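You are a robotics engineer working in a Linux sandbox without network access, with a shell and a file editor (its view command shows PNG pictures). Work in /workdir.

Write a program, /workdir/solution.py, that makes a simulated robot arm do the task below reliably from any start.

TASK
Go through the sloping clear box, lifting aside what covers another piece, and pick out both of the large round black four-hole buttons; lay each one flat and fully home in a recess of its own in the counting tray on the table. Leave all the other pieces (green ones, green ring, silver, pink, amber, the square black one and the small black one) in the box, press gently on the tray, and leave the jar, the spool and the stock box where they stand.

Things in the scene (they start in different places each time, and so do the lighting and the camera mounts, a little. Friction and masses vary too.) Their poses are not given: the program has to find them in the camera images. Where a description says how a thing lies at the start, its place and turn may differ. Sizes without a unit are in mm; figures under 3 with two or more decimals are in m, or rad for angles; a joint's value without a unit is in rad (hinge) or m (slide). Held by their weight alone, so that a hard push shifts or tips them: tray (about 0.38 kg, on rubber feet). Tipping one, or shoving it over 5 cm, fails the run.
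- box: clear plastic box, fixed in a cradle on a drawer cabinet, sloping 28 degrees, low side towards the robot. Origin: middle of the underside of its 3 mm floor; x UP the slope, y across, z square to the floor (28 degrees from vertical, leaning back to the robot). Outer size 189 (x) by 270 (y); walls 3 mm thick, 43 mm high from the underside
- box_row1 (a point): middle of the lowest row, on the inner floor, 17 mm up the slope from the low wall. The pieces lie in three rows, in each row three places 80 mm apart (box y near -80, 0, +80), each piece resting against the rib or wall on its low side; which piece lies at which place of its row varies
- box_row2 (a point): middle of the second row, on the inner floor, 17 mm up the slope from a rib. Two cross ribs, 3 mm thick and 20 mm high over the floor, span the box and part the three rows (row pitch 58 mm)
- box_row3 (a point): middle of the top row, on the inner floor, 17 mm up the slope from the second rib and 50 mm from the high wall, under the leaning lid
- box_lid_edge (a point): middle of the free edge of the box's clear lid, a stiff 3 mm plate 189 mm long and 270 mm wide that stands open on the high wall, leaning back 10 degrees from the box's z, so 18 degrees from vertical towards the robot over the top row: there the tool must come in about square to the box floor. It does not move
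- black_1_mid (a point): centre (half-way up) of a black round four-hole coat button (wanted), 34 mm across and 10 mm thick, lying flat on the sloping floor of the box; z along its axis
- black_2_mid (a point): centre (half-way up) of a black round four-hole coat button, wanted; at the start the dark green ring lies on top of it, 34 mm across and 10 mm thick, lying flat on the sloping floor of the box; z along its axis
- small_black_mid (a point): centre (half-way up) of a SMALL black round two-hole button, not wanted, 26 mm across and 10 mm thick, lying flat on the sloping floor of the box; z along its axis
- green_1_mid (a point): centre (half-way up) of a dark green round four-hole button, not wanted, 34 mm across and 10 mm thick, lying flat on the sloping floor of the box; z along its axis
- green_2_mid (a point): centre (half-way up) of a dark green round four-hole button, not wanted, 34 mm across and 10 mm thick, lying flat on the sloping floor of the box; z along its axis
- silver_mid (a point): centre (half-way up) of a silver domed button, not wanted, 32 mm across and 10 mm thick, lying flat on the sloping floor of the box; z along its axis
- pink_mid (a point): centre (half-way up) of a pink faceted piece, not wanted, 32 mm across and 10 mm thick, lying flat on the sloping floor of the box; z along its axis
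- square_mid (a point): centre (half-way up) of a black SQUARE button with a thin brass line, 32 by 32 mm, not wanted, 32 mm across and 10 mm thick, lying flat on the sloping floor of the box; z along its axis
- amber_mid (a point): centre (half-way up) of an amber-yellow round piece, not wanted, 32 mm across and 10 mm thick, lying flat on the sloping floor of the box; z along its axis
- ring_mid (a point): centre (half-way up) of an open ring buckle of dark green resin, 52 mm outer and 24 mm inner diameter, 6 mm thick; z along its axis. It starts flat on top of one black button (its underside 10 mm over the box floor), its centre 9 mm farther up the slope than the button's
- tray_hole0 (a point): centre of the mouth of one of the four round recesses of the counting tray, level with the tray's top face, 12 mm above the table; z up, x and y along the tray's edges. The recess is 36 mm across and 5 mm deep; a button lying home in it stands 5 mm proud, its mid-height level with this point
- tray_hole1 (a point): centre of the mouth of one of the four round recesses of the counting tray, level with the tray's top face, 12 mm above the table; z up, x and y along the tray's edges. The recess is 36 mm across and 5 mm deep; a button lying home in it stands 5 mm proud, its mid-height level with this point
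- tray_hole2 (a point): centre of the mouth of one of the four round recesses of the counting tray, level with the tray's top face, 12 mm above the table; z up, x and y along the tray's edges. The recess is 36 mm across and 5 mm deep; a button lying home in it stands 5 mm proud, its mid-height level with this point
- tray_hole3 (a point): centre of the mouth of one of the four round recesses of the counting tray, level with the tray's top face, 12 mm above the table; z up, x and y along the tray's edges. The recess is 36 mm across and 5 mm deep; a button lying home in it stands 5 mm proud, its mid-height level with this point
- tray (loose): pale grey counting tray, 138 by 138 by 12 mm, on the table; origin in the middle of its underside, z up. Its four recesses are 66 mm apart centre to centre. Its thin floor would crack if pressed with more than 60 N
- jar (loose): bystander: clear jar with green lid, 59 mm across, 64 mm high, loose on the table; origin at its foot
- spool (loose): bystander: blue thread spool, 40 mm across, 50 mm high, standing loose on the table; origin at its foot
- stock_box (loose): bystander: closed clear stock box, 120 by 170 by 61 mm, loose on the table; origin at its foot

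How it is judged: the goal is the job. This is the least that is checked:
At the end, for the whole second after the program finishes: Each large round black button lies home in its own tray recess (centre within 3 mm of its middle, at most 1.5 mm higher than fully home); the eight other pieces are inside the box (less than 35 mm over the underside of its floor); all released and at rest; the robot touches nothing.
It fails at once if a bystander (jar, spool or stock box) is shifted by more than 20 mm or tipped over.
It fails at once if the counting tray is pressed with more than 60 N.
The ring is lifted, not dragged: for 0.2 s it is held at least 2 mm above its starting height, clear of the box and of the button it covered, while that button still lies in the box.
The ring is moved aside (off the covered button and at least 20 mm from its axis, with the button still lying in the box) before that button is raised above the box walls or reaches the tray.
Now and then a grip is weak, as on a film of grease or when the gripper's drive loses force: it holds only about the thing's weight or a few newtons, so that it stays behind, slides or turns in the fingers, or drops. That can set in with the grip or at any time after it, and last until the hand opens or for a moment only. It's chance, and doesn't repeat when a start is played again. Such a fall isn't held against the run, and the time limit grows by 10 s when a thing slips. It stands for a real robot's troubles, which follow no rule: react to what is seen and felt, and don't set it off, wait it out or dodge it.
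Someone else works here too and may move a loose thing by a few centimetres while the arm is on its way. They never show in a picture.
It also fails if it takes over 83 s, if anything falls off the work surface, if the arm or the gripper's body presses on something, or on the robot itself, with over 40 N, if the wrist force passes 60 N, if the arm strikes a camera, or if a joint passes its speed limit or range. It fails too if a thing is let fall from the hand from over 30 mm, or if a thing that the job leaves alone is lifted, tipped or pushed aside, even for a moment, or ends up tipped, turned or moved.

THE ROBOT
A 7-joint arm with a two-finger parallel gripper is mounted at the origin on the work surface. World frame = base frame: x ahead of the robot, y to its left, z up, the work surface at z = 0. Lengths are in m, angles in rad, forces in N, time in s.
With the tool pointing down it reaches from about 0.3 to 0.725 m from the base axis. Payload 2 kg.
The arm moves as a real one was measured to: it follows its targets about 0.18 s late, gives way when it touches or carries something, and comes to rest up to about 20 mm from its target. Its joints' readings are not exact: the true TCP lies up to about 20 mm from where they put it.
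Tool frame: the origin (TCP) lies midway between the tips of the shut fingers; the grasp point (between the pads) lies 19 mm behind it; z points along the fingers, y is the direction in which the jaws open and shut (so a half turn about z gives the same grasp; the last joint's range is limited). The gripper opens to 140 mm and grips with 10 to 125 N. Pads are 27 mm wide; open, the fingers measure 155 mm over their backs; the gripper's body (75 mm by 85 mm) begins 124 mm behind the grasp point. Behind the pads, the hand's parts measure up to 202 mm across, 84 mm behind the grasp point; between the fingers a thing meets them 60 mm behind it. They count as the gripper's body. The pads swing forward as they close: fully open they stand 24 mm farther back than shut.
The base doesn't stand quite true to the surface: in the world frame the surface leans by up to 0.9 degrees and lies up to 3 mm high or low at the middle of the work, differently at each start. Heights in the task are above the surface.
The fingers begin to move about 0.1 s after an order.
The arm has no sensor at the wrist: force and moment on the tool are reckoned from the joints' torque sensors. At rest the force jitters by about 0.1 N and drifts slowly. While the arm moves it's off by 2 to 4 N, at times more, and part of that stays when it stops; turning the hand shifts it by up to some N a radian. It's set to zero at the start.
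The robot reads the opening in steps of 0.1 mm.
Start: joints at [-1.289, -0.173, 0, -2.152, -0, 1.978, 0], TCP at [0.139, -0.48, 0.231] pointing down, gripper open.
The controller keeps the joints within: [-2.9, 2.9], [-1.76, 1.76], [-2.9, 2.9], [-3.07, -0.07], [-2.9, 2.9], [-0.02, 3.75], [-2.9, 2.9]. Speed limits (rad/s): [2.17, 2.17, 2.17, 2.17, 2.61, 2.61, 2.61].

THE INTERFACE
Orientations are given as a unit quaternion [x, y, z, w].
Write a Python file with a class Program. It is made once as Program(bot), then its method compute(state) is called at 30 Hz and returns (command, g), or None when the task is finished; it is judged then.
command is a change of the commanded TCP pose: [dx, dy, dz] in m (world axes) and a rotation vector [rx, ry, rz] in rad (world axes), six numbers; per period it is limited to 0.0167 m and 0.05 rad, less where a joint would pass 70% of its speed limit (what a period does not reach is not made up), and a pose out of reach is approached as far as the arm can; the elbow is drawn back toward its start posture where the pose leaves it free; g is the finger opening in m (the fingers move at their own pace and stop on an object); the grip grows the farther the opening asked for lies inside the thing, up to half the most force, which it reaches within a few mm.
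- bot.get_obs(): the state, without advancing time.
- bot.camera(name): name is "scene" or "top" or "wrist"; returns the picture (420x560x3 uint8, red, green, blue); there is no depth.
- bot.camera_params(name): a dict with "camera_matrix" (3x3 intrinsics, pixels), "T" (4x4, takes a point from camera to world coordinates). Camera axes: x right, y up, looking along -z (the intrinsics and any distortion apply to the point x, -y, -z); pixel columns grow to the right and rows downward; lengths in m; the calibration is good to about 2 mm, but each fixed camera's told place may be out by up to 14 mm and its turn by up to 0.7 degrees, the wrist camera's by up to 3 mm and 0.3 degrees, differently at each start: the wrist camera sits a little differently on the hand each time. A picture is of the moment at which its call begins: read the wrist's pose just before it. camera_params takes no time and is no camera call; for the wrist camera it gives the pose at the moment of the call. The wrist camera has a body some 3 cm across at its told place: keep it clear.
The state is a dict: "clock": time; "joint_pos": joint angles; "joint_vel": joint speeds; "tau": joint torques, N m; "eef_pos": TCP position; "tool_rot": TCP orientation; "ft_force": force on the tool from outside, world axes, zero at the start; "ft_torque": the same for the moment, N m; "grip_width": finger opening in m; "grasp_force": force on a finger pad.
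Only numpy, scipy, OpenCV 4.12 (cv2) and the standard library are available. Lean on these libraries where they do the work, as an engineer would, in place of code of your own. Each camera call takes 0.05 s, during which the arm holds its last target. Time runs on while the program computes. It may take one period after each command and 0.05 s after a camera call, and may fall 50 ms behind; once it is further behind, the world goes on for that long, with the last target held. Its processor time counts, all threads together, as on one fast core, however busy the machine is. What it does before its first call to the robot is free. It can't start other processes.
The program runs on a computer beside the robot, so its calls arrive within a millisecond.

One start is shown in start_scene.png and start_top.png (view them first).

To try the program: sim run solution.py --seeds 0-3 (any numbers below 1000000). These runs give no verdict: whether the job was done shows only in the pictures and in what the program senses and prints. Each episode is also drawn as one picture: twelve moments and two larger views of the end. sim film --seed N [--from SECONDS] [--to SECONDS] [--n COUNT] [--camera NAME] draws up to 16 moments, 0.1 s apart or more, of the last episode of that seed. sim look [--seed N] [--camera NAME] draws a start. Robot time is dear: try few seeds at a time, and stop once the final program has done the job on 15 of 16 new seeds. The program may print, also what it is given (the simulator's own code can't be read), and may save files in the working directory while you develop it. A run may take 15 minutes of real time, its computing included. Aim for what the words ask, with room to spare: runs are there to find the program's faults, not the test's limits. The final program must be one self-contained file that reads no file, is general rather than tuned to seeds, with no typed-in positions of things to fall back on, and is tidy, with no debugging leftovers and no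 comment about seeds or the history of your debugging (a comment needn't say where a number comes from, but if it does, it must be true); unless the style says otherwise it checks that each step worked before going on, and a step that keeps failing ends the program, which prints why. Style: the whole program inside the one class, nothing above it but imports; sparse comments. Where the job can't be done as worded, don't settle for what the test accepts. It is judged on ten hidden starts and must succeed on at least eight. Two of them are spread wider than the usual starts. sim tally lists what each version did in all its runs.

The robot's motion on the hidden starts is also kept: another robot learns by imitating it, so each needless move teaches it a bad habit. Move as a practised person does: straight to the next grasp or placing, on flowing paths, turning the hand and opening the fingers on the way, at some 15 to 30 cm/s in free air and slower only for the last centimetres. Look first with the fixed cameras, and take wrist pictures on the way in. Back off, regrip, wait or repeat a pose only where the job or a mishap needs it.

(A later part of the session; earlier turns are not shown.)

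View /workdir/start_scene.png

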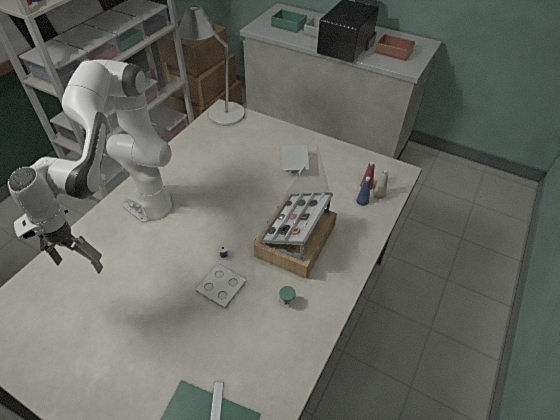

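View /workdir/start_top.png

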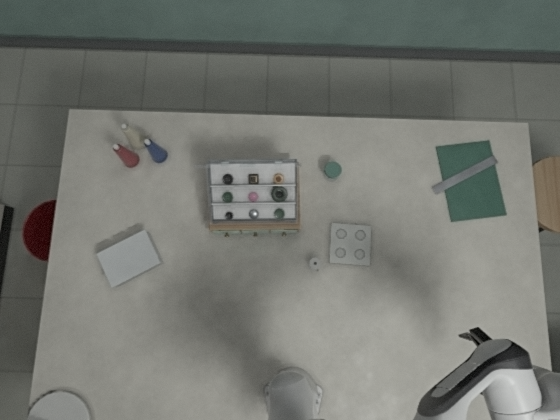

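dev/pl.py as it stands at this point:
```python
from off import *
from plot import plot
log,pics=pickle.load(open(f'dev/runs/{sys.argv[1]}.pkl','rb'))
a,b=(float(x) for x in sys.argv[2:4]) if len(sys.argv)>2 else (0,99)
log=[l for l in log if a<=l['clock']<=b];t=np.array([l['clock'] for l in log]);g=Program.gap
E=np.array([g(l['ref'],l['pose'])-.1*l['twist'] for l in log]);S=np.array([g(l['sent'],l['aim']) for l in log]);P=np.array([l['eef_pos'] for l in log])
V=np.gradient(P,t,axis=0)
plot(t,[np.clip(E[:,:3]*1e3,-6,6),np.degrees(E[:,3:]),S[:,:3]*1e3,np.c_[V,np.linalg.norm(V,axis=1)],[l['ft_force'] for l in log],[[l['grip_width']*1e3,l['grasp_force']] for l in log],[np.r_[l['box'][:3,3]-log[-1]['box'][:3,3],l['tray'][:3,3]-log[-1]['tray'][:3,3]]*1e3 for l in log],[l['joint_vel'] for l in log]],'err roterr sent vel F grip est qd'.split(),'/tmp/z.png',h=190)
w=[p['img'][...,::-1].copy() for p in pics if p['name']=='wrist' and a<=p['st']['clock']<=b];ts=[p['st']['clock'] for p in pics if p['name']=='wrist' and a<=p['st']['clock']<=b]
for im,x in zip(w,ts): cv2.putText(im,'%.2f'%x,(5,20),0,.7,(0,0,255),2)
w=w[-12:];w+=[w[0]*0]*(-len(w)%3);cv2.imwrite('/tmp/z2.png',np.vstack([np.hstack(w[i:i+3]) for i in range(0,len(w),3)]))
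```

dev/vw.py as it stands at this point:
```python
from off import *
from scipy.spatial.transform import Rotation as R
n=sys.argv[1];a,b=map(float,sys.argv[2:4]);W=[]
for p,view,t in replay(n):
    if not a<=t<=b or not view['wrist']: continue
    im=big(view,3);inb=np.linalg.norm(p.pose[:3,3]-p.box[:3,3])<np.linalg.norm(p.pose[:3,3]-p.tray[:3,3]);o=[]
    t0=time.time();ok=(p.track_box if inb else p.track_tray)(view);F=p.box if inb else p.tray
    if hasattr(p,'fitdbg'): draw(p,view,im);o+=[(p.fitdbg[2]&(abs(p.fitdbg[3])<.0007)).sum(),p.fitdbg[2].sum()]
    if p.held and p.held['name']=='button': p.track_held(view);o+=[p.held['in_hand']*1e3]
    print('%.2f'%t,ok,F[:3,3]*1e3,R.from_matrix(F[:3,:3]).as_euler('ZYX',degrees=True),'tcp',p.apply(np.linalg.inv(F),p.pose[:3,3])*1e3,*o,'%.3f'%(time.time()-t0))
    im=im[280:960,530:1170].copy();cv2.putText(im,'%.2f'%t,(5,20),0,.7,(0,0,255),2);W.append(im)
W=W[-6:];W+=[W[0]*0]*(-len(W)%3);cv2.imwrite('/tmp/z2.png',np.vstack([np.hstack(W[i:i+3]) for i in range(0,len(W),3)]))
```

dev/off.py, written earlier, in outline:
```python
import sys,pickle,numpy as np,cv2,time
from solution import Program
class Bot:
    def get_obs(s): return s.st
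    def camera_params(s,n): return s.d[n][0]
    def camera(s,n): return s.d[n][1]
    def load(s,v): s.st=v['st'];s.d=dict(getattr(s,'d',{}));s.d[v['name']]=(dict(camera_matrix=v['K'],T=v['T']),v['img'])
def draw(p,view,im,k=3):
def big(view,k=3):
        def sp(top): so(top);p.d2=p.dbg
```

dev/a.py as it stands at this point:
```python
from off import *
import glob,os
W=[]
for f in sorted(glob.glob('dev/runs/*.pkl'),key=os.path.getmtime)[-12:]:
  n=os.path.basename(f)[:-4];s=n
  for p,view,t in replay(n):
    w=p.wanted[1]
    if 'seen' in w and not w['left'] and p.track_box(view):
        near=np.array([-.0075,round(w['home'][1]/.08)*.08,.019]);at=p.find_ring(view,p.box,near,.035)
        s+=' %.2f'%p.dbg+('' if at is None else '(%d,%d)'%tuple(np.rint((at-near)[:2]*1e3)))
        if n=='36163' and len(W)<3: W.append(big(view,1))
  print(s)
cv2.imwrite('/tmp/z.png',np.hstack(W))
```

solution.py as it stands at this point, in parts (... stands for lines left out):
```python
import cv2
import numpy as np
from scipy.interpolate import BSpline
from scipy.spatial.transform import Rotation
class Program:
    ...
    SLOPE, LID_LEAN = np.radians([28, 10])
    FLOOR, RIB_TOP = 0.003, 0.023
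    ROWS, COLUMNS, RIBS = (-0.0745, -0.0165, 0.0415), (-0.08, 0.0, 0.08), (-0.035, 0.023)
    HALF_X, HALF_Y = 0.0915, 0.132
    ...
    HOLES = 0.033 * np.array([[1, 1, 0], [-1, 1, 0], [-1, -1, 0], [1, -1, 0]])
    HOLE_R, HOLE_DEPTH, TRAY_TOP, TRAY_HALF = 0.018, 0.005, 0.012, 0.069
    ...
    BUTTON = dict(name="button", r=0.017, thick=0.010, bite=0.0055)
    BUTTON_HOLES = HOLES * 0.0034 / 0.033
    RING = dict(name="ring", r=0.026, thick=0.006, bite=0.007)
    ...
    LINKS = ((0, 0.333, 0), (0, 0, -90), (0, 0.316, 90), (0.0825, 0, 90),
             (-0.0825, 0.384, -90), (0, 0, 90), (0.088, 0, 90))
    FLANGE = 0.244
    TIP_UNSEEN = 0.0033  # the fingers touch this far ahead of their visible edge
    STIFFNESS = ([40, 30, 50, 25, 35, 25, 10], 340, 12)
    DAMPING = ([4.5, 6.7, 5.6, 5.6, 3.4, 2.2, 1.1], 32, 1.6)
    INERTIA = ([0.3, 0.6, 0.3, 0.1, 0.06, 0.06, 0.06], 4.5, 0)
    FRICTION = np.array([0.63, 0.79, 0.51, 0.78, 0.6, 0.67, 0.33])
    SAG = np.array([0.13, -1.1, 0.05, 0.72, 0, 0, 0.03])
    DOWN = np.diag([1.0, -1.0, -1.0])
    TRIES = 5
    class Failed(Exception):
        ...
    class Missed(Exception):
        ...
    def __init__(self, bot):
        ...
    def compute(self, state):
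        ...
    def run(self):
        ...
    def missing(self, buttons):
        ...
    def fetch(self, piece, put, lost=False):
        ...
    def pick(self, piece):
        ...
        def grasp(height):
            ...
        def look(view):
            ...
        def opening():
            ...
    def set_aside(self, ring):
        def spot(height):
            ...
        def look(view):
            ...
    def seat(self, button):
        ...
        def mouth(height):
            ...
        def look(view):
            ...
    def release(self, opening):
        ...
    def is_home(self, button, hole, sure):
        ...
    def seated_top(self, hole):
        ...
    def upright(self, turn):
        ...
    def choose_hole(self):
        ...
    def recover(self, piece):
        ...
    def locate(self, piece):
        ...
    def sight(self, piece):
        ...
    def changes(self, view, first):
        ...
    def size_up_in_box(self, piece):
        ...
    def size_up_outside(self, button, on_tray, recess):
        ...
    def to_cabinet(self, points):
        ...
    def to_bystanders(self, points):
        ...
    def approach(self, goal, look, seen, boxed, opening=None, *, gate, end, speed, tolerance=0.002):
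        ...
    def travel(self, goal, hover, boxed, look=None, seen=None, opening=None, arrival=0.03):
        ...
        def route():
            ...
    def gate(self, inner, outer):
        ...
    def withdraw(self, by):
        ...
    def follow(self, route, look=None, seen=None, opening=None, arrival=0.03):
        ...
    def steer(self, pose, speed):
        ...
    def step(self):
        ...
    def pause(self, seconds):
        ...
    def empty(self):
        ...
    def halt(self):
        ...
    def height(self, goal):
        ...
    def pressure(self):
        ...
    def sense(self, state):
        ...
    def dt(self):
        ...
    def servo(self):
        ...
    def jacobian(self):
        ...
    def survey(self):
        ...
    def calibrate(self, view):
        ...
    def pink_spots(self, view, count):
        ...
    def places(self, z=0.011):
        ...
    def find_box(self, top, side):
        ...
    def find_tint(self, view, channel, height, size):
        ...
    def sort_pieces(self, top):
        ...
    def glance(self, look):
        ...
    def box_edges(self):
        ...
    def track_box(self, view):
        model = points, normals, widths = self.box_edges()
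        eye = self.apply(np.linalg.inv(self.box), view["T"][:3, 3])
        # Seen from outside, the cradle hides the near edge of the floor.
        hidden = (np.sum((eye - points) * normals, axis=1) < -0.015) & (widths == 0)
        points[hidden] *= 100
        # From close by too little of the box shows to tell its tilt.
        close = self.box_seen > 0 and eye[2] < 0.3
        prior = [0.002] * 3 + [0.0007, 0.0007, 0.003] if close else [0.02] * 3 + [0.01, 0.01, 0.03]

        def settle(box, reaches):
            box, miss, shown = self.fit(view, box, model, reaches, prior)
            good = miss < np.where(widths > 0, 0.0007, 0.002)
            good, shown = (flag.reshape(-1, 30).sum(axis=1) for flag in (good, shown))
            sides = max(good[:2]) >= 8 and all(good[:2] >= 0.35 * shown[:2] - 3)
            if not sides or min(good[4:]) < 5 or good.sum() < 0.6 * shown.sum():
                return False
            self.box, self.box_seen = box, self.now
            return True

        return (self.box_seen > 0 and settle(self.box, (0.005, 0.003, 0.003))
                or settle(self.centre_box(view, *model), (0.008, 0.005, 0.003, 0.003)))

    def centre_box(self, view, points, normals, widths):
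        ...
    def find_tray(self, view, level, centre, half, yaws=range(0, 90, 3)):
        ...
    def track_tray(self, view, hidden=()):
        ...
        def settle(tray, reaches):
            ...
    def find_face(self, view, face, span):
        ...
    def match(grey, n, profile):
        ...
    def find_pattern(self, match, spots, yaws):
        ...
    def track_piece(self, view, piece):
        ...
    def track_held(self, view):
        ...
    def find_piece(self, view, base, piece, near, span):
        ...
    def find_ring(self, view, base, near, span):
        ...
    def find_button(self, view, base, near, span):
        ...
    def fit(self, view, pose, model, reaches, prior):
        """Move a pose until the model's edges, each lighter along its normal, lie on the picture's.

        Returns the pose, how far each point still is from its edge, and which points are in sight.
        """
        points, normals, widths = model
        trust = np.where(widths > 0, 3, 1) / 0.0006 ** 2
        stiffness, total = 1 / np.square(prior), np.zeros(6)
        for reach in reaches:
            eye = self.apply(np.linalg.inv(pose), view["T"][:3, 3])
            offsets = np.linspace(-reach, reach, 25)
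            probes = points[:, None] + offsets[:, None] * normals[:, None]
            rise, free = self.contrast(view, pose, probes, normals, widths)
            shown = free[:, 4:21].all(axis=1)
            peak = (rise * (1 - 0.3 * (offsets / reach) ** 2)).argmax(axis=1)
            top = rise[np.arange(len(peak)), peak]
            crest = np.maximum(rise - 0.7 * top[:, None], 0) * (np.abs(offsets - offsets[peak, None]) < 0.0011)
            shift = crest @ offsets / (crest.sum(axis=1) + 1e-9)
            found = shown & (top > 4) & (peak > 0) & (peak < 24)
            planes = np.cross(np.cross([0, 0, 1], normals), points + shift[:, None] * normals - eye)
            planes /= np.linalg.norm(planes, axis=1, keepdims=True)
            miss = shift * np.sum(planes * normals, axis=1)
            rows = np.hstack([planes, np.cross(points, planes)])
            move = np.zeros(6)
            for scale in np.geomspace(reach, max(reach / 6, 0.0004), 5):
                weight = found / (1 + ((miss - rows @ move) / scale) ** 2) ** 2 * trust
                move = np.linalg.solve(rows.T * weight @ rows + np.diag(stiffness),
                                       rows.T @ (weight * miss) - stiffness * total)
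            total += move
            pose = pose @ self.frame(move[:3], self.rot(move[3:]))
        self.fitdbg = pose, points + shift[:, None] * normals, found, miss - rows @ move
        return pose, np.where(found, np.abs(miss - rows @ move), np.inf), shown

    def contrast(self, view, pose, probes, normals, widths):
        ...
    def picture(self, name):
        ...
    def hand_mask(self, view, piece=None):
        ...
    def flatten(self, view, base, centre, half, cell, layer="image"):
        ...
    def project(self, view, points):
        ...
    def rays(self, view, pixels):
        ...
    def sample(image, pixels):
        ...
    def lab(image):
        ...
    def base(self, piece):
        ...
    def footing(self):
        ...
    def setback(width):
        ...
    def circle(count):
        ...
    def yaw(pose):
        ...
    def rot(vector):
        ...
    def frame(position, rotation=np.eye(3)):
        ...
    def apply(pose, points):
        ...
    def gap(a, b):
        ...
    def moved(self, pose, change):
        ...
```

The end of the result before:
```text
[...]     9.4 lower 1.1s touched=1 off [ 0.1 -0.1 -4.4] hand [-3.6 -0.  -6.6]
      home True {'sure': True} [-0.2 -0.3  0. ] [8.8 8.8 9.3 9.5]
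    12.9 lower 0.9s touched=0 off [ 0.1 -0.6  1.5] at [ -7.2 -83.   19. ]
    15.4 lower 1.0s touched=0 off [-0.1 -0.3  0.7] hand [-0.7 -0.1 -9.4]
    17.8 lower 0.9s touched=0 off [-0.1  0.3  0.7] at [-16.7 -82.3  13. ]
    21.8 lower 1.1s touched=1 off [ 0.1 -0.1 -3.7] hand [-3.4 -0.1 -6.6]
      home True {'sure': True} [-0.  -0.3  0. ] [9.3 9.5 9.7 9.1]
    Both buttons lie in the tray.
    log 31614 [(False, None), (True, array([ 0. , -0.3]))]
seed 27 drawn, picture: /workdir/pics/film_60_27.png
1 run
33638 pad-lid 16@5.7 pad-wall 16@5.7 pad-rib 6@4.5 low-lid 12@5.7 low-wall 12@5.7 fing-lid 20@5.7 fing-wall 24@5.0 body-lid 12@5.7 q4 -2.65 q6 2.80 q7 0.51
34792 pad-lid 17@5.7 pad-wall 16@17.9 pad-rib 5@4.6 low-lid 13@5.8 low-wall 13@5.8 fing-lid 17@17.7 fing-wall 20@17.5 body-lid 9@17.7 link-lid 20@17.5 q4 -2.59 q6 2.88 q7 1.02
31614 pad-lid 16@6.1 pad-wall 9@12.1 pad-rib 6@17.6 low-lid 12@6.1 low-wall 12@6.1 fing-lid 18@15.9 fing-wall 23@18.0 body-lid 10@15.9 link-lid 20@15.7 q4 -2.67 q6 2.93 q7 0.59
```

```bash
cd /workdir && python3 dev/pl.py 33638 4.3 9; cp /tmp/z2.png /tmp/a.png; python3 dev/pl.py 34792 19 24; cp /tmp/z2.png /tmp/b.png; python3 dev/pl.py 34792 2.5 10.5;  python3 dev/vw.py 34792 3.3 4.8
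```

View /tmp/a.png

View /tmp/b.png

View /tmp/z2.png

```text
3.40 True [611.6  96.9 152.4] [ 18.4 -26.9   2.1] tcp [ 28.5 -59.2 103.5] 139 211 0.014
3.65 True [610.6  96.9 151.5] [ 18.3 -26.9   2.1] tcp [ 44.7 -71.1  62.7] 151 210 0.017
3.90 True [609.6  97.1 151.8] [ 18.2 -26.9   2.1] tcp [ 47.9 -77.   35. ] 122 174 0.017
4.15 True [609.2  97.1 152.2] [ 18.2 -26.9   2.1] tcp [ 46.3 -76.1  25.3] 116 166 0.015
4.40 True [609.3  97.3 152.5] [ 18.3 -26.9   2. ] tcp [ 43.4 -76.4  22.5] 105 170 0.014
```

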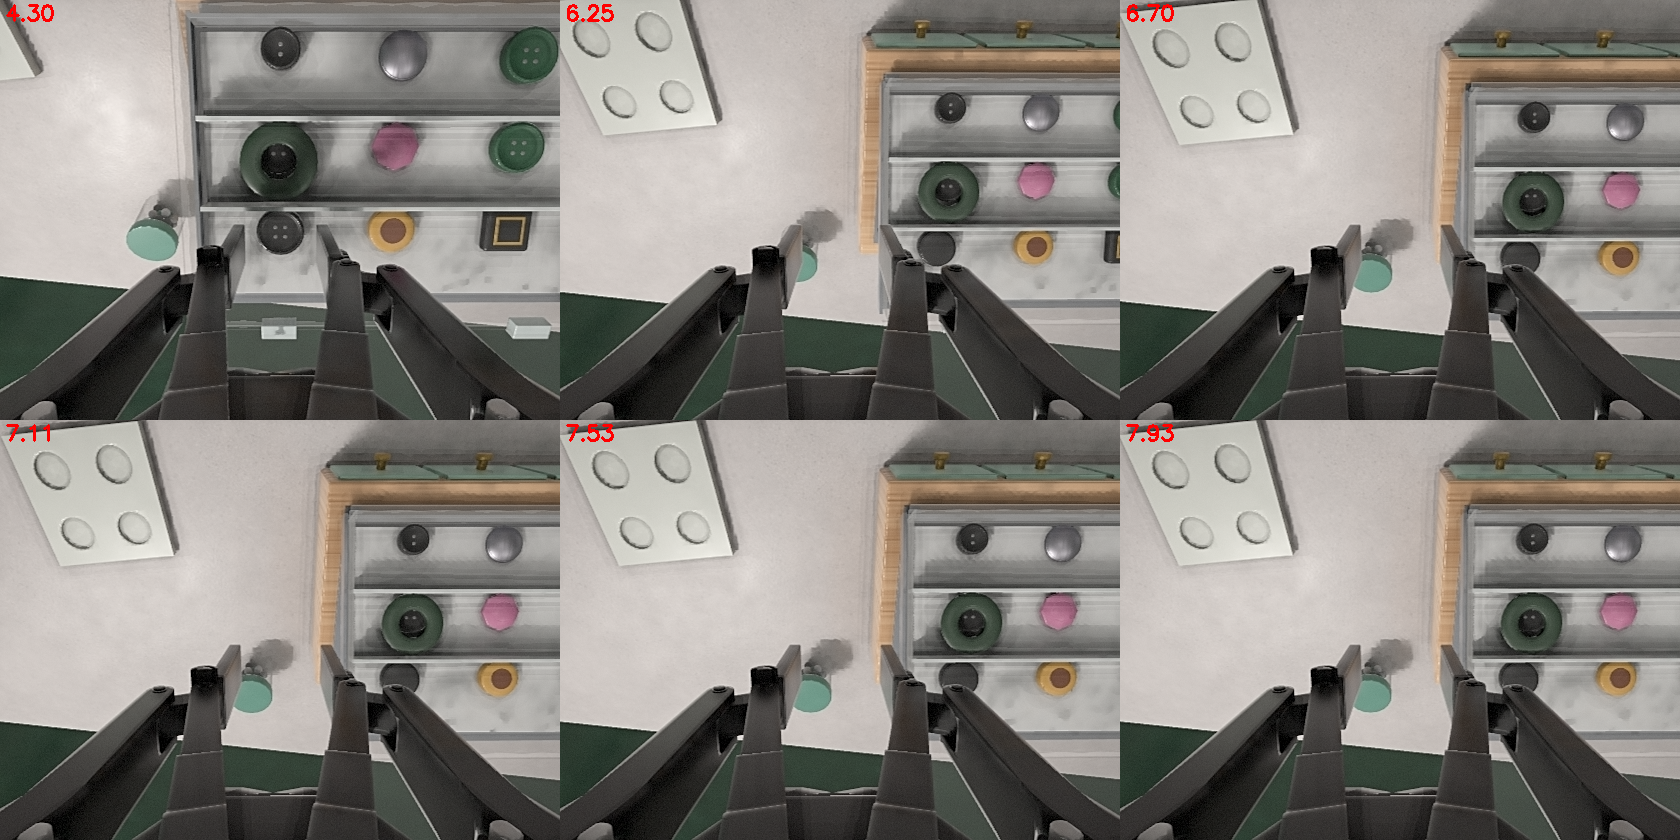

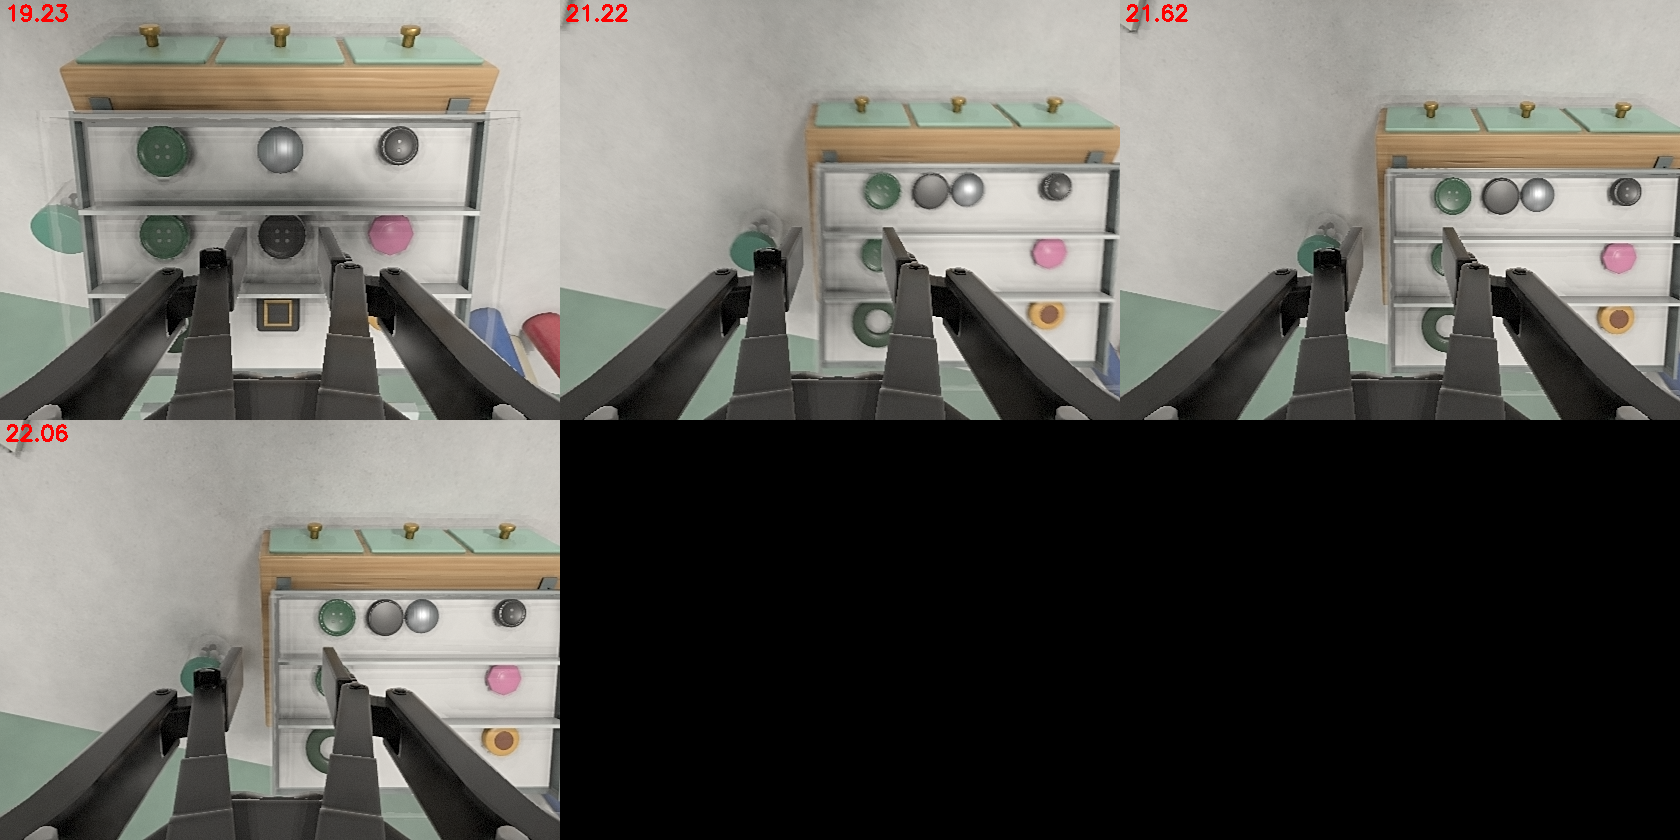

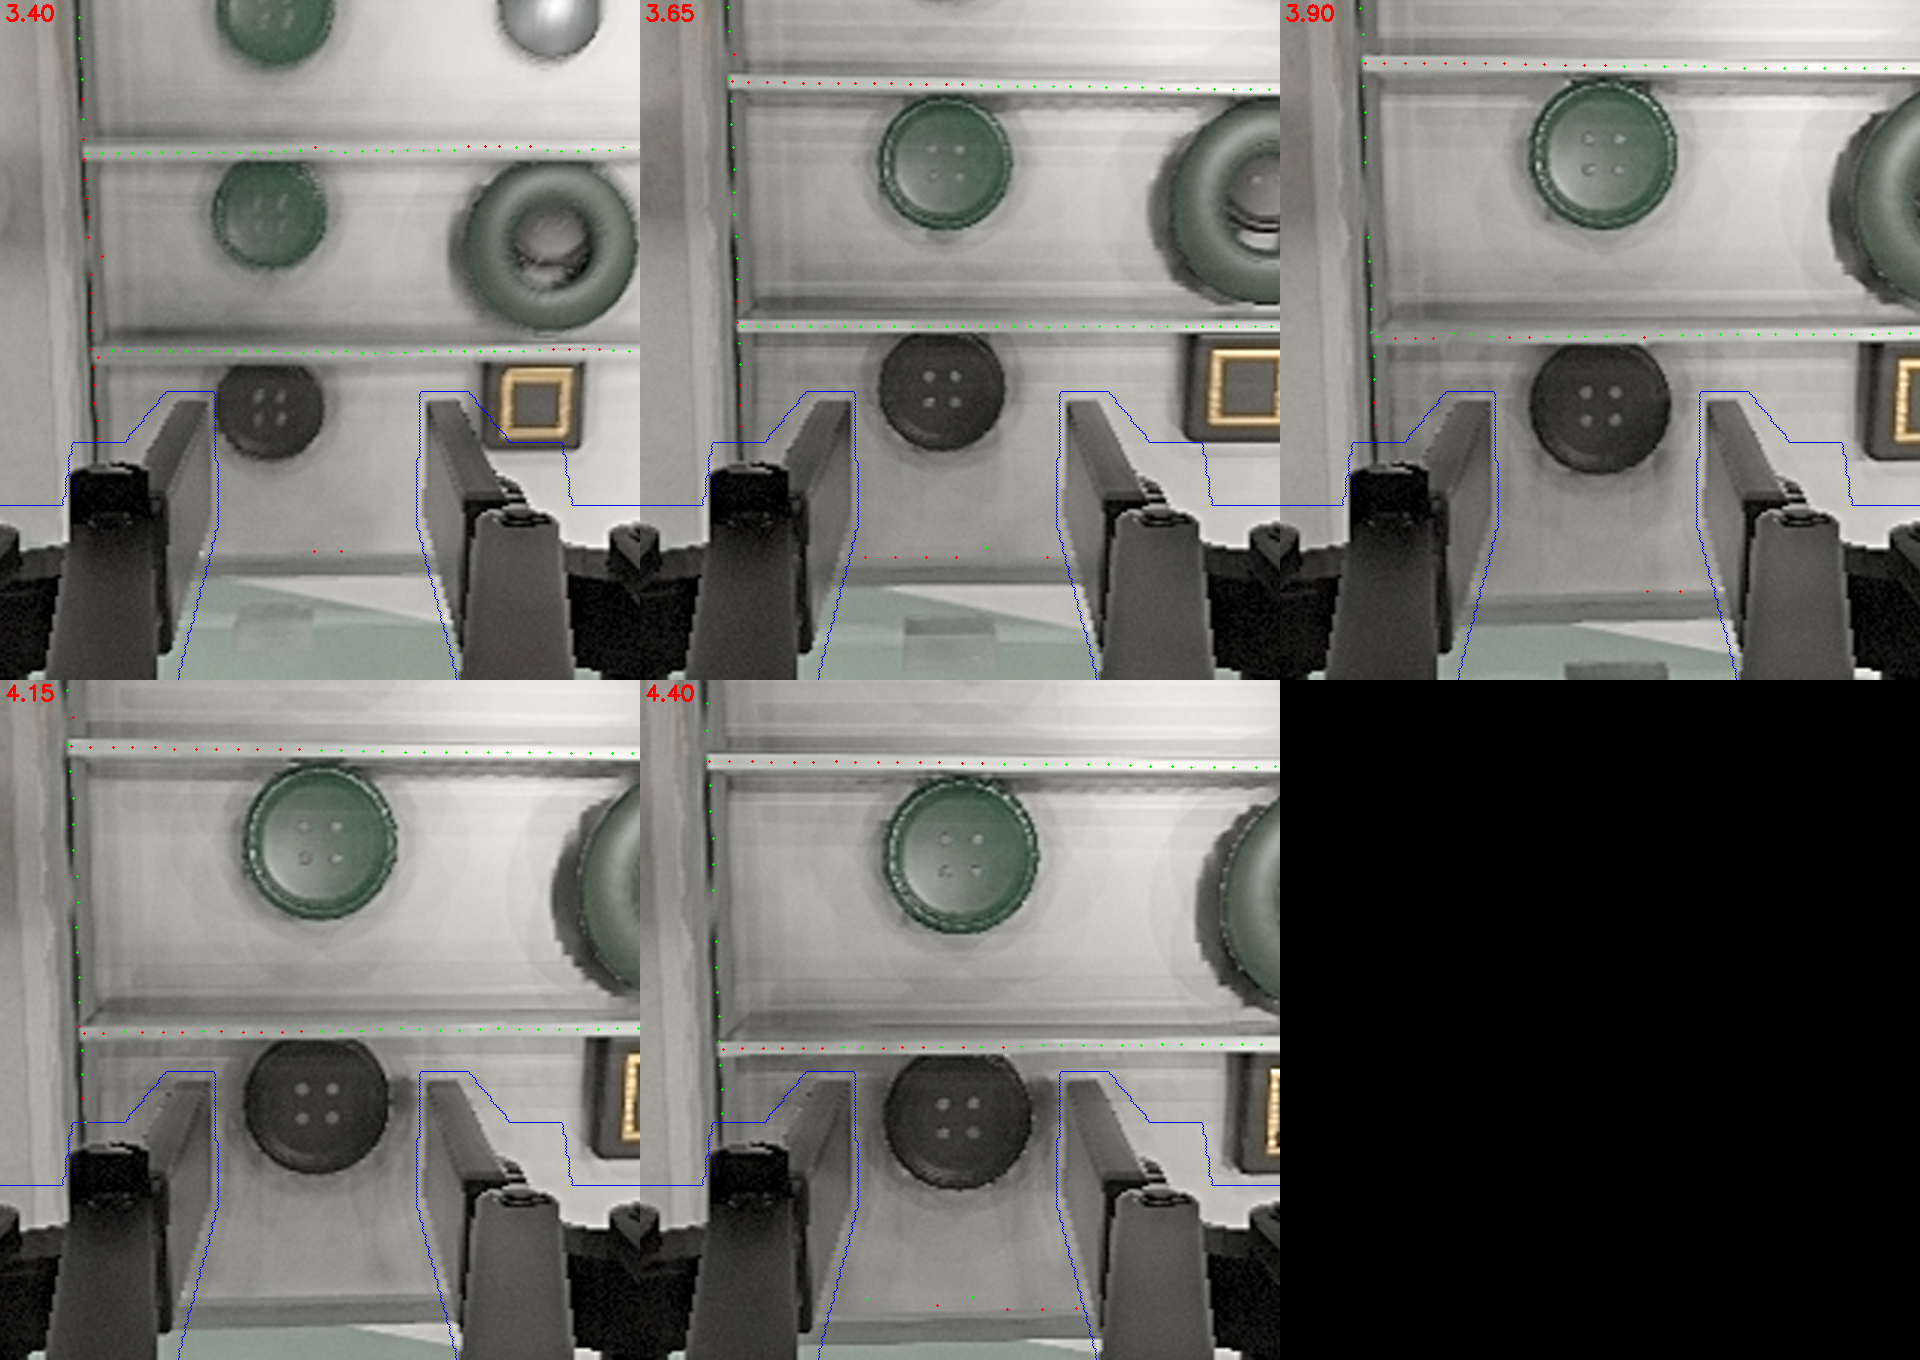

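```bash
cd /workdir && cat dev/vw.py; python3 dev/vw.py 34792 2 3.5; cat > dev/bx.py <<'E'
from off import *
import glob,os
from scipy.spatial.transform import Rotation as R
for f in sorted(glob.glob('dev/runs/*.pkl'),key=os.path.getmtime)[-int(sys.argv[1]):]:
    n=f[-9:-4];box=None;bs=-np.inf;out=n;last=None;rows=[]
    for p,view,t in replay(n):
        if not view['wrist']: continue
        if box is None: box=p.box
        if (p.held and p.held['name']=='button') or p.apply(np.linalg.inv(box),p.pose[:3,3])[2]<-.03: continue
        p.box,p.box_seen=box,bs
        ok=p.track_box(view);box,bs=p.box,p.box_seen
        if ok: rows.append((t,*R.from_matrix(box[:3,:3]).as_euler('ZYX',degrees=True)[1:],*p.apply(np.linalg.inv(box),p.pose[:3,3])*1e3,*box[:3,3]*1e3))
    rows=np.array(rows);low=rows[rows[:,5]<45];nz=box[:3,2];z=(low[:,6:9]-low[-1,6:9])@nz;y=(low[:,6:9]-low[-1,6:9])@box[:3,1]
    print(n,len(rows),'first',rows[0,1:3],'pitch',np.percentile(low[:,1],[0,100]),'roll',np.percentile(low[:,2],[0,100]),'z %.1f y %.1f'%(np.ptp(z),np.ptp(y)))
E
python3 dev/bx.py 26
```

View /tmp/z2.png

```text
from off import *
from scipy.spatial.transform import Rotation as R
n=sys.argv[1];a,b=map(float,sys.argv[2:4]);W=[]
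for p,view,t in replay(n):
    if not a<=t<=b or not view['wrist']: continue
    im=big(view,3);inb=np.linalg.norm(p.pose[:3,3]-p.box[:3,3])<np.linalg.norm(p.pose[:3,3]-p.tray[:3,3]);o=[]
    t0=time.time();ok=(p.track_box if inb else p.track_tray)(view);F=p.box if inb else p.tray
    if hasattr(p,'fitdbg'): draw(p,view,im);o+=[(p.fitdbg[2]&(abs(p.fitdbg[3])<.0007)).sum(),p.fitdbg[2].sum()]
    if p.held and p.held['name']=='button': p.track_held(view);o+=[p.held['in_hand']*1e3]
    print('%.2f'%t,ok,F[:3,3]*1e3,R.from_matrix(F[:3,:3]).as_euler('ZYX',degrees=True),'tcp',p.apply(np.linalg.inv(F),p.pose[:3,3])*1e3,*o,'%.3f'%(time.time()-t0))
    im=im[280:960,530:1170].copy();cv2.putText(im,'%.2f'%t,(5,20),0,.7,(0,0,255),2);W.append(im)
W=W[-6:];W+=[W[0]*0]*(-len(W)%3);cv2.imwrite('/tmp/z2.png',np.vstack([np.hstack(W[i:i+3]) for i in range(0,len(W),3)]))
2.40 False [585.  110.2 155.2] [ 19.4 -28.    0. ] tcp [-153.7 -195.4  195.9] 62 62 0.061
2.65 False [585.  110.2 155.2] [ 19.4 -28.    0. ] tcp [-102.5 -168.2  172.6] 60 75 0.046
2.90 False [585.  110.2 155.2] [ 19.4 -28.    0. ] tcp [ -46.8 -134.2  147.4] 118 161 0.022
3.15 True [610.2 100.7 154.2] [ 18.4 -28.3  -0.1] tcp [-11.5 -87.4 131.8] 135 198 0.025
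3.40 True [611.6  96.9 152.4] [ 18.4 -26.9   2.1] tcp [ 28.5 -59.2 103.5] 139 211 0.013
32098 35 first [-29.7  -0.8] pitch [-30.2 -30. ] roll [-0.8 -0.5] z 1.0 y 4.2
36365 33 first [-28.6  -0.1] pitch [-28.4 -27.8] roll [-0.3  0.1] z 3.6 y 2.1
29633 37 first [-29.6   0.2] pitch [-30.2 -29.9] roll [0.5 0.9] z 1.1 y 6.0
32563 36 first [-29.2   0.3] pitch [-29.8 -29.5] roll [0.6 1.2] z 1.6 y 2.1
32603 32 first [-28.6  -0.7] pitch [-29.1 -28.5] roll [-0.8 -0.2] z 1.3 y 7.2
36693 37 first [-28.7  -0.3] pitch [-28.6 -28.5] roll [-0.9 -0.3] z 3.1 y 4.3
35430 34 first [-28.5  -0.5] pitch [-29.2 -28.8] roll [-0.3 -0.1] z 1.4 y 3.1
30979 32 first [-28.8  -0.3] pitch [-29.5 -29.3] roll [-0.3  0.7] z 3.1 y 4.9
31713 33 first [-29.7  -0.7] pitch [-30.1 -30. ] roll [-0.8 -0.5] z 1.4 y 4.8
34475 31 first [-28.5  -0.1] pitch [-28.7 -28.5] roll [-0.7  0.5] z 2.1 y 1.2
32353 30 first [-28.8  -0.6] pitch [-29.4 -29.3] roll [-0.7 -0.5] z 0.8 y 2.6
33572 31 first [-28.3  -0.4] pitch [-29.3 -29.2] roll [-1.4 -1.2] z 0.8 y 5.2
36163 36 first [-28.3   0. ] pitch [-28.9 -28.8] roll [0.2 0.5] z 1.9 y 3.8
32338 29 first [-29.3  -0. ] pitch [-29.9 -29.6] roll [0.3 0.5] z 5.7 y 6.5
34415 27 first [-29.4   0.3] pitch [-29.5 -29.4] roll [0.1 0.5] z 0.8 y 1.0
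34112 31 first [-29.3  -0.4] pitch [-29.9 -29.6] roll [0.3 0.5] z 3.8 y 4.1
32096 32 first [-29.8  -0.6] pitch [-30.1 -29.4] roll [-0.8 -0.1] z 2.9 y 5.7
33545 31 first [-29.2  -1. ] pitch [-29.8 -29.7] roll [-1.3 -1.1] z 0.5 y 1.6
36536 33 first [-28.5  -0.8] pitch [-28.6 -28.3] roll [-0.6 -0.3] z 1.7 y 6.0
32274 29 first [-28.2  -0.6] pitch [-28.6 -28.5] roll [-0.8 -0.7] z 1.1 y 5.9
32954 7 first [-29.5  -0.9] pitch [-29.7 -29.7] roll [-0.7 -0.7] z 0.5 y 0.1
32068 27 first [-29.3   0. ] pitch [-29.8 -29.4] roll [-0.1 -0. ] z 1.1 y 4.9
33638 7 first [-28.1  -1. ] pitch [-28.1 -28.1] roll [-1.1 -1. ] z 0.4 y 0.2
34792 34 first [-28.3  -0.1] pitch [-27.9 -26.9] roll [-0.8  2.1] z 5.9 y 7.0
31614 31 first [-29.5   0. ] pitch [-29.8 -29.7] roll [0.3 0.4] z 1.1 y 1.1
```

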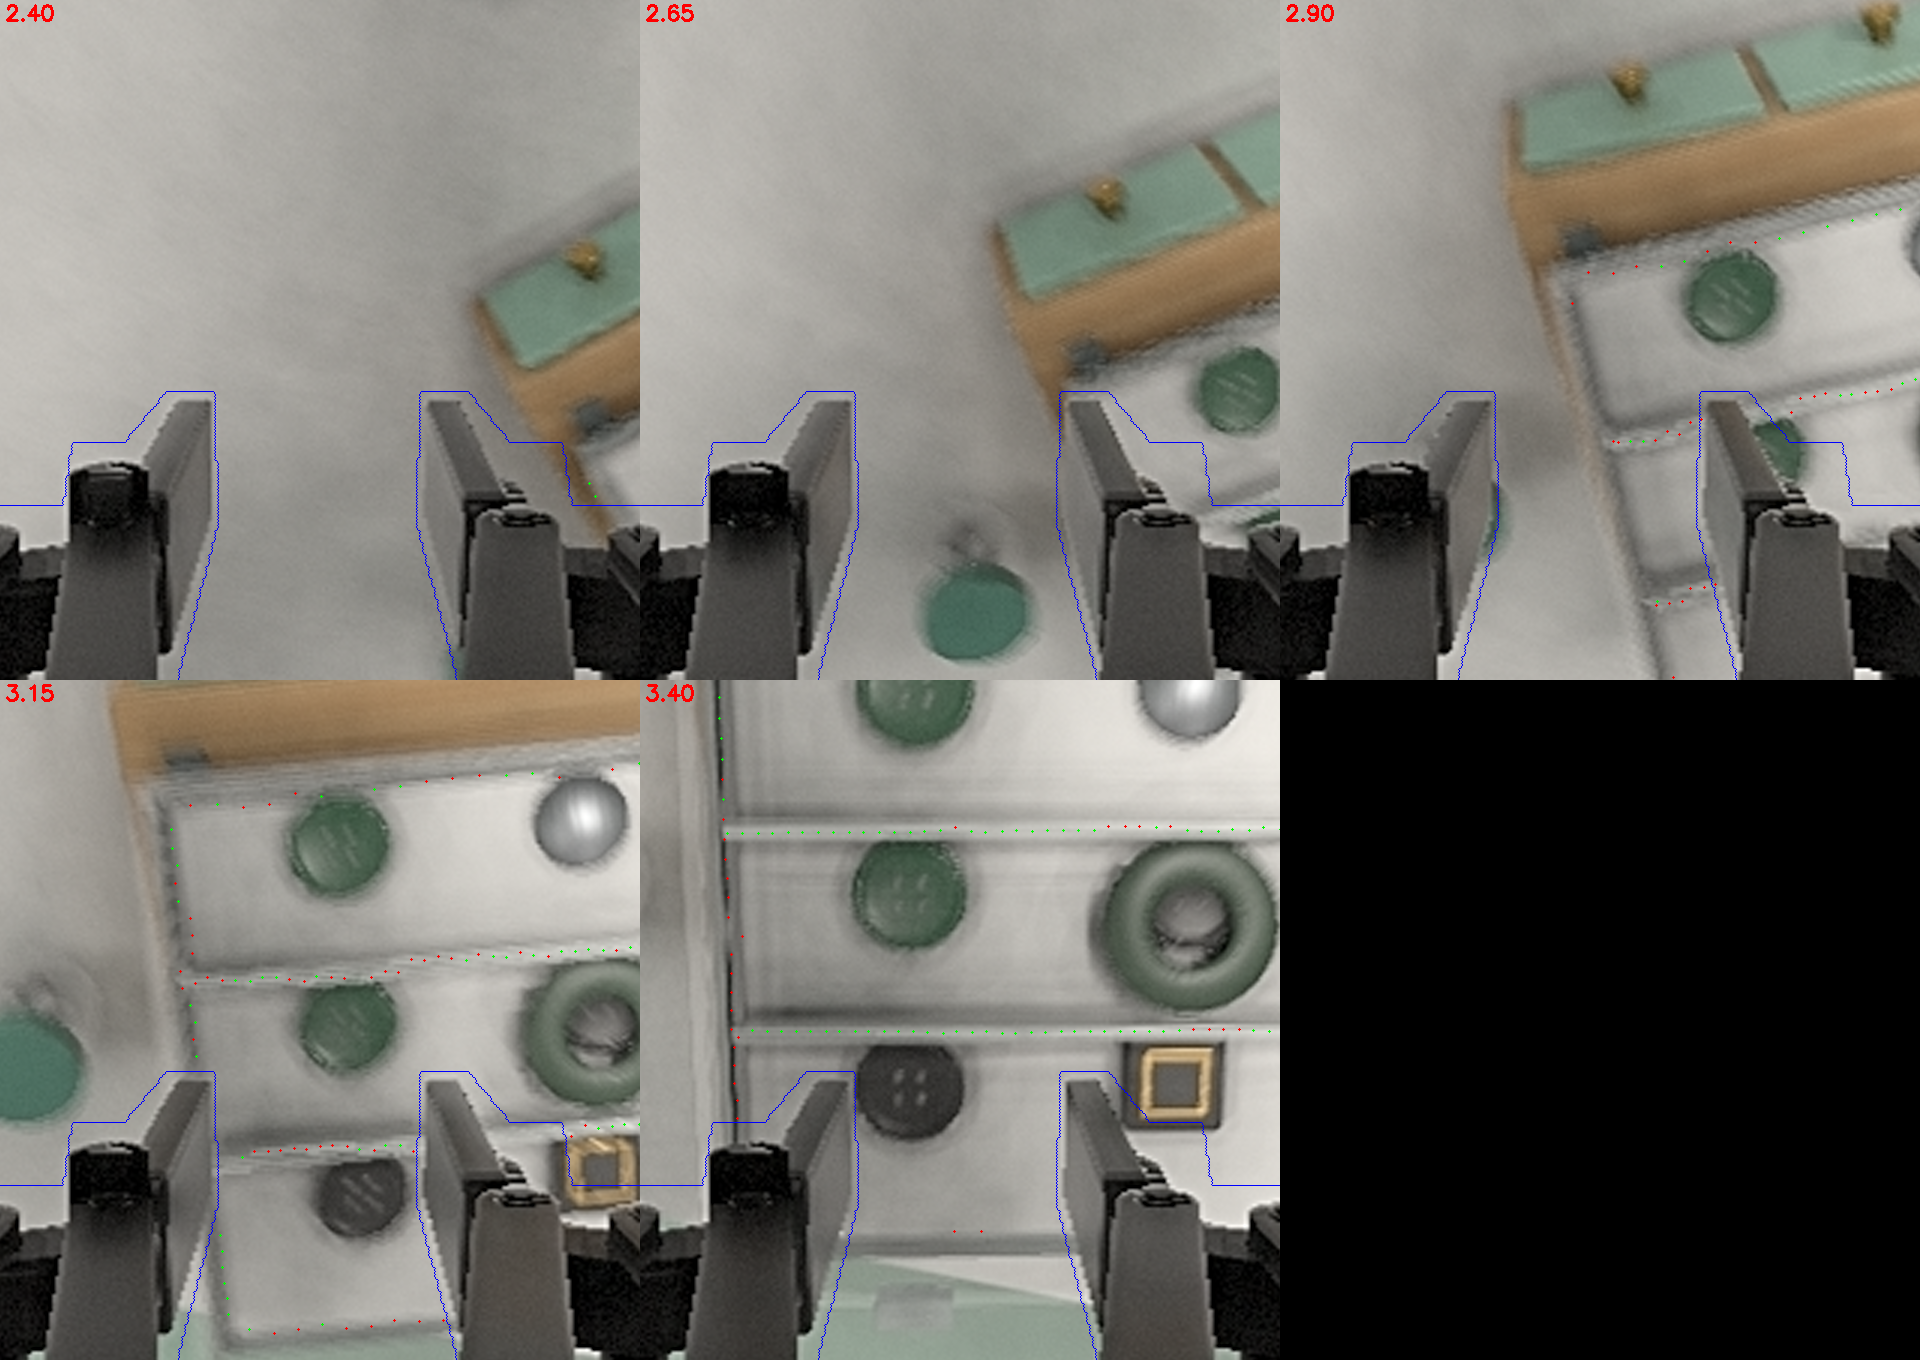

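```bash
cd /workdir && cat > dev/bx2.py <<'E'
from off import *
import glob,os,itertools
from scipy.spatial.transform import Rotation as R
from multiprocessing import Pool
src=open('/workdir/solution.py').read()
def variant(side,end,tilt,far):
    s=src.replace("trust = np.where(widths > 0, 3, 1) / 0.0006 ** 2",f"trust = np.where(widths > 0, 3, np.where(np.abs(normals[:,1])>.5,{side},{end})) / 0.0006 ** 2")
    s=s.replace("[0.0007, 0.0007, 0.003] if close else [0.02] * 3 + [0.01, 0.01, 0.03]",f"[{tilt}, {tilt}, 0.003] if close else [0.02] * 3 + [{far}, {far}, 0.03]")
    d={};exec(s,d);return d['Program']
names=[f[-9:-4] for f in sorted(glob.glob('dev/runs/*.pkl'),key=os.path.getmtime)]
V=[(1,1,.0007,.01),(.1,1,.0007,.01),(.02,1,.0007,.01),(.02,.2,.0007,.01),(.02,.2,.002,.005),(.02,1,.002,.005),(.02,1,.0007,.003),(.1,.2,.0007,.003),(.02,.2,.0007,.003)]
def one(n):
    fr=[(view,t,p.box.copy(),p.held,[w['at'] for w in p.wanted]) for p,view,t in replay(n) if view['wrist']]
    res=[]
    for v in V:
        p=variant(*v)(Bot());p.box=fr[0][2];rows=[]
        for view,t,b,held,ats in fr:
            p.now=t;q=p.apply(np.linalg.inv(b),view['hand'][:3,3])
            if (held and held['name']=='button') or q[2]<-.03: continue
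            ok=p.track_box(view)
            if ok and q[2]<.05: rows.append((t,p.apply(np.linalg.inv(p.box),view['hand'][:3,3])[2]*1e3-q[2]*1e3,p.box.copy(),q,b))
        # height of the floor under the hand, against the mean box of this run
        M=rows[-1][2];hs=np.array([p.apply(np.linalg.inv(M)@r[2],r[3]*[1,1,0])[2] for r in rows])*1e3
        res.append((np.ptp(hs),np.std(hs),len(rows),np.mean([r[1] for r in rows if r[0]<6] or [0]),np.mean([r[1] for r in rows])))
    return res
if __name__=='__main__':
    A=np.array(Pool(8).map(one,names))
    for k,v in enumerate(V): print(v,'ptp',np.round(np.percentile(A[:,k,0],[50,90,100]),1),'sd %.2f n %d mean %.2f'%(A[:,k,1].mean(),A[:,k,2].sum(),A[:,k,4].mean()),'s26 %.1f'%A[names.index('34792'),k,3])
    print(names);print(A[:,:,0].T)
E
time python3 dev/bx2.py
```

```text
(1, 1, 0.0007, 0.01) ptp [ 1.5  3.9 10.7] sd 0.63 n 420 mean -0.13 s26 -0.5
(0.1, 1, 0.0007, 0.01) ptp [1.5 5.4 9. ] sd 0.65 n 419 mean -0.09 s26 -2.0
(0.02, 1, 0.0007, 0.01) ptp [1.4 4.3 8.7] sd 0.55 n 419 mean -0.16 s26 -2.0
(0.02, 0.2, 0.0007, 0.01) ptp [1.7 4.6 8.8] sd 0.62 n 421 mean -0.28 s26 -2.0
(0.02, 0.2, 0.002, 0.005) ptp [ 2.6  7.1 10.8] sd 1.02 n 409 mean -0.29 s26 -3.5
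(0.02, 1, 0.002, 0.005) ptp [1.6 4.1 6.9] sd 0.55 n 419 mean -0.13 s26 -3.5
(0.02, 1, 0.0007, 0.003) ptp [2.  5.2 6.1] sd 0.67 n 417 mean 0.04 s26 -3.2
(0.1, 0.2, 0.0007, 0.003) ptp [ 3.   7.2 11.3] sd 1.18 n 419 mean -0.23 s26 -3.3
(0.02, 0.2, 0.0007, 0.003) ptp [ 3.1  7.4 11.4] sd 1.20 n 422 mean -0.22 s26 -3.3
['32098', '36365', '29633', '32563', '32603', '36693', '35430', '30979', '31713', '34475', '32353', '33572', '36163', '32338', '34415', '34112', '32096', '33545', '36536', '32274', '32954', '32068', '33638', '34792', '31614']
[[ 1.1  3.4  1.6  1.7  1.3  3.3  1.4  3.5  1.5  3.   0.9  0.9  2.   5.7  0.9  4.2  3.   0.5  2.   1.1  0.5  1.4  0.4 10.7  1.2]
 [ 1.2  1.7  2.2  1.3  1.   2.   1.8  3.3  1.1  1.9  1.1  0.9  1.8  5.9  0.6  4.6  1.5  0.6  2.1  1.1  0.5  1.2  0.4  8.8  9. ]
 [ 1.2  1.7  2.3  1.3  1.   2.1  1.9  3.3  1.   2.   1.2  0.9  1.8  5.3  0.5  4.9  1.4  0.6  2.1  1.1  0.5  1.2  0.4  8.7  1.5]
 [ 1.6  2.5  3.1  1.   1.2  2.6  1.9  4.3  1.5  2.1  1.   1.1  1.9  6.   0.9  4.9  1.6  0.9  2.6  1.2  0.6  1.7  0.5  8.8  1.8]
 [ 4.   2.6  4.8  2.9  2.   2.7  2.3  5.7  3.4  1.6  1.4  1.1  2.2  7.5  2.   6.6  3.7  2.6  2.7  1.4  0.6  0.4  0.5  8.3 10.8]
 [ 1.4  1.9  2.5  1.6  1.3  1.9  1.9  3.8  1.   1.9  1.2  0.7  2.1  5.7  0.7  4.3  1.5  0.9  2.   1.4  0.4  1.1  0.4  6.9  1.7]
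 [ 2.3  2.4  3.6  1.8  1.7  2.2  2.   5.1  1.6  2.   0.7  1.9  1.8  5.3  1.1  5.6  1.7  1.2  2.4  1.3  0.6  3.2  0.4  6.1  2.3]
 [ 4.3  3.1  5.2  2.9  2.5  3.7  2.6  5.7  3.7  1.3  2.2  2.   2.6  7.6  2.5  7.   3.7  3.   3.   1.2  0.6  4.   0.6  7.2 11.3]
 [ 4.3  3.1  5.4  3.   2.5  3.7  2.8  5.7  3.8  1.3  2.4  2.   2.6  8.   2.6  7.5  3.8  3.1  3.   1.2  0.6  4.   0.4  7.4 11.4]]

real	0m36.692s
user	2m11.628s
sys	0m3.163s
```

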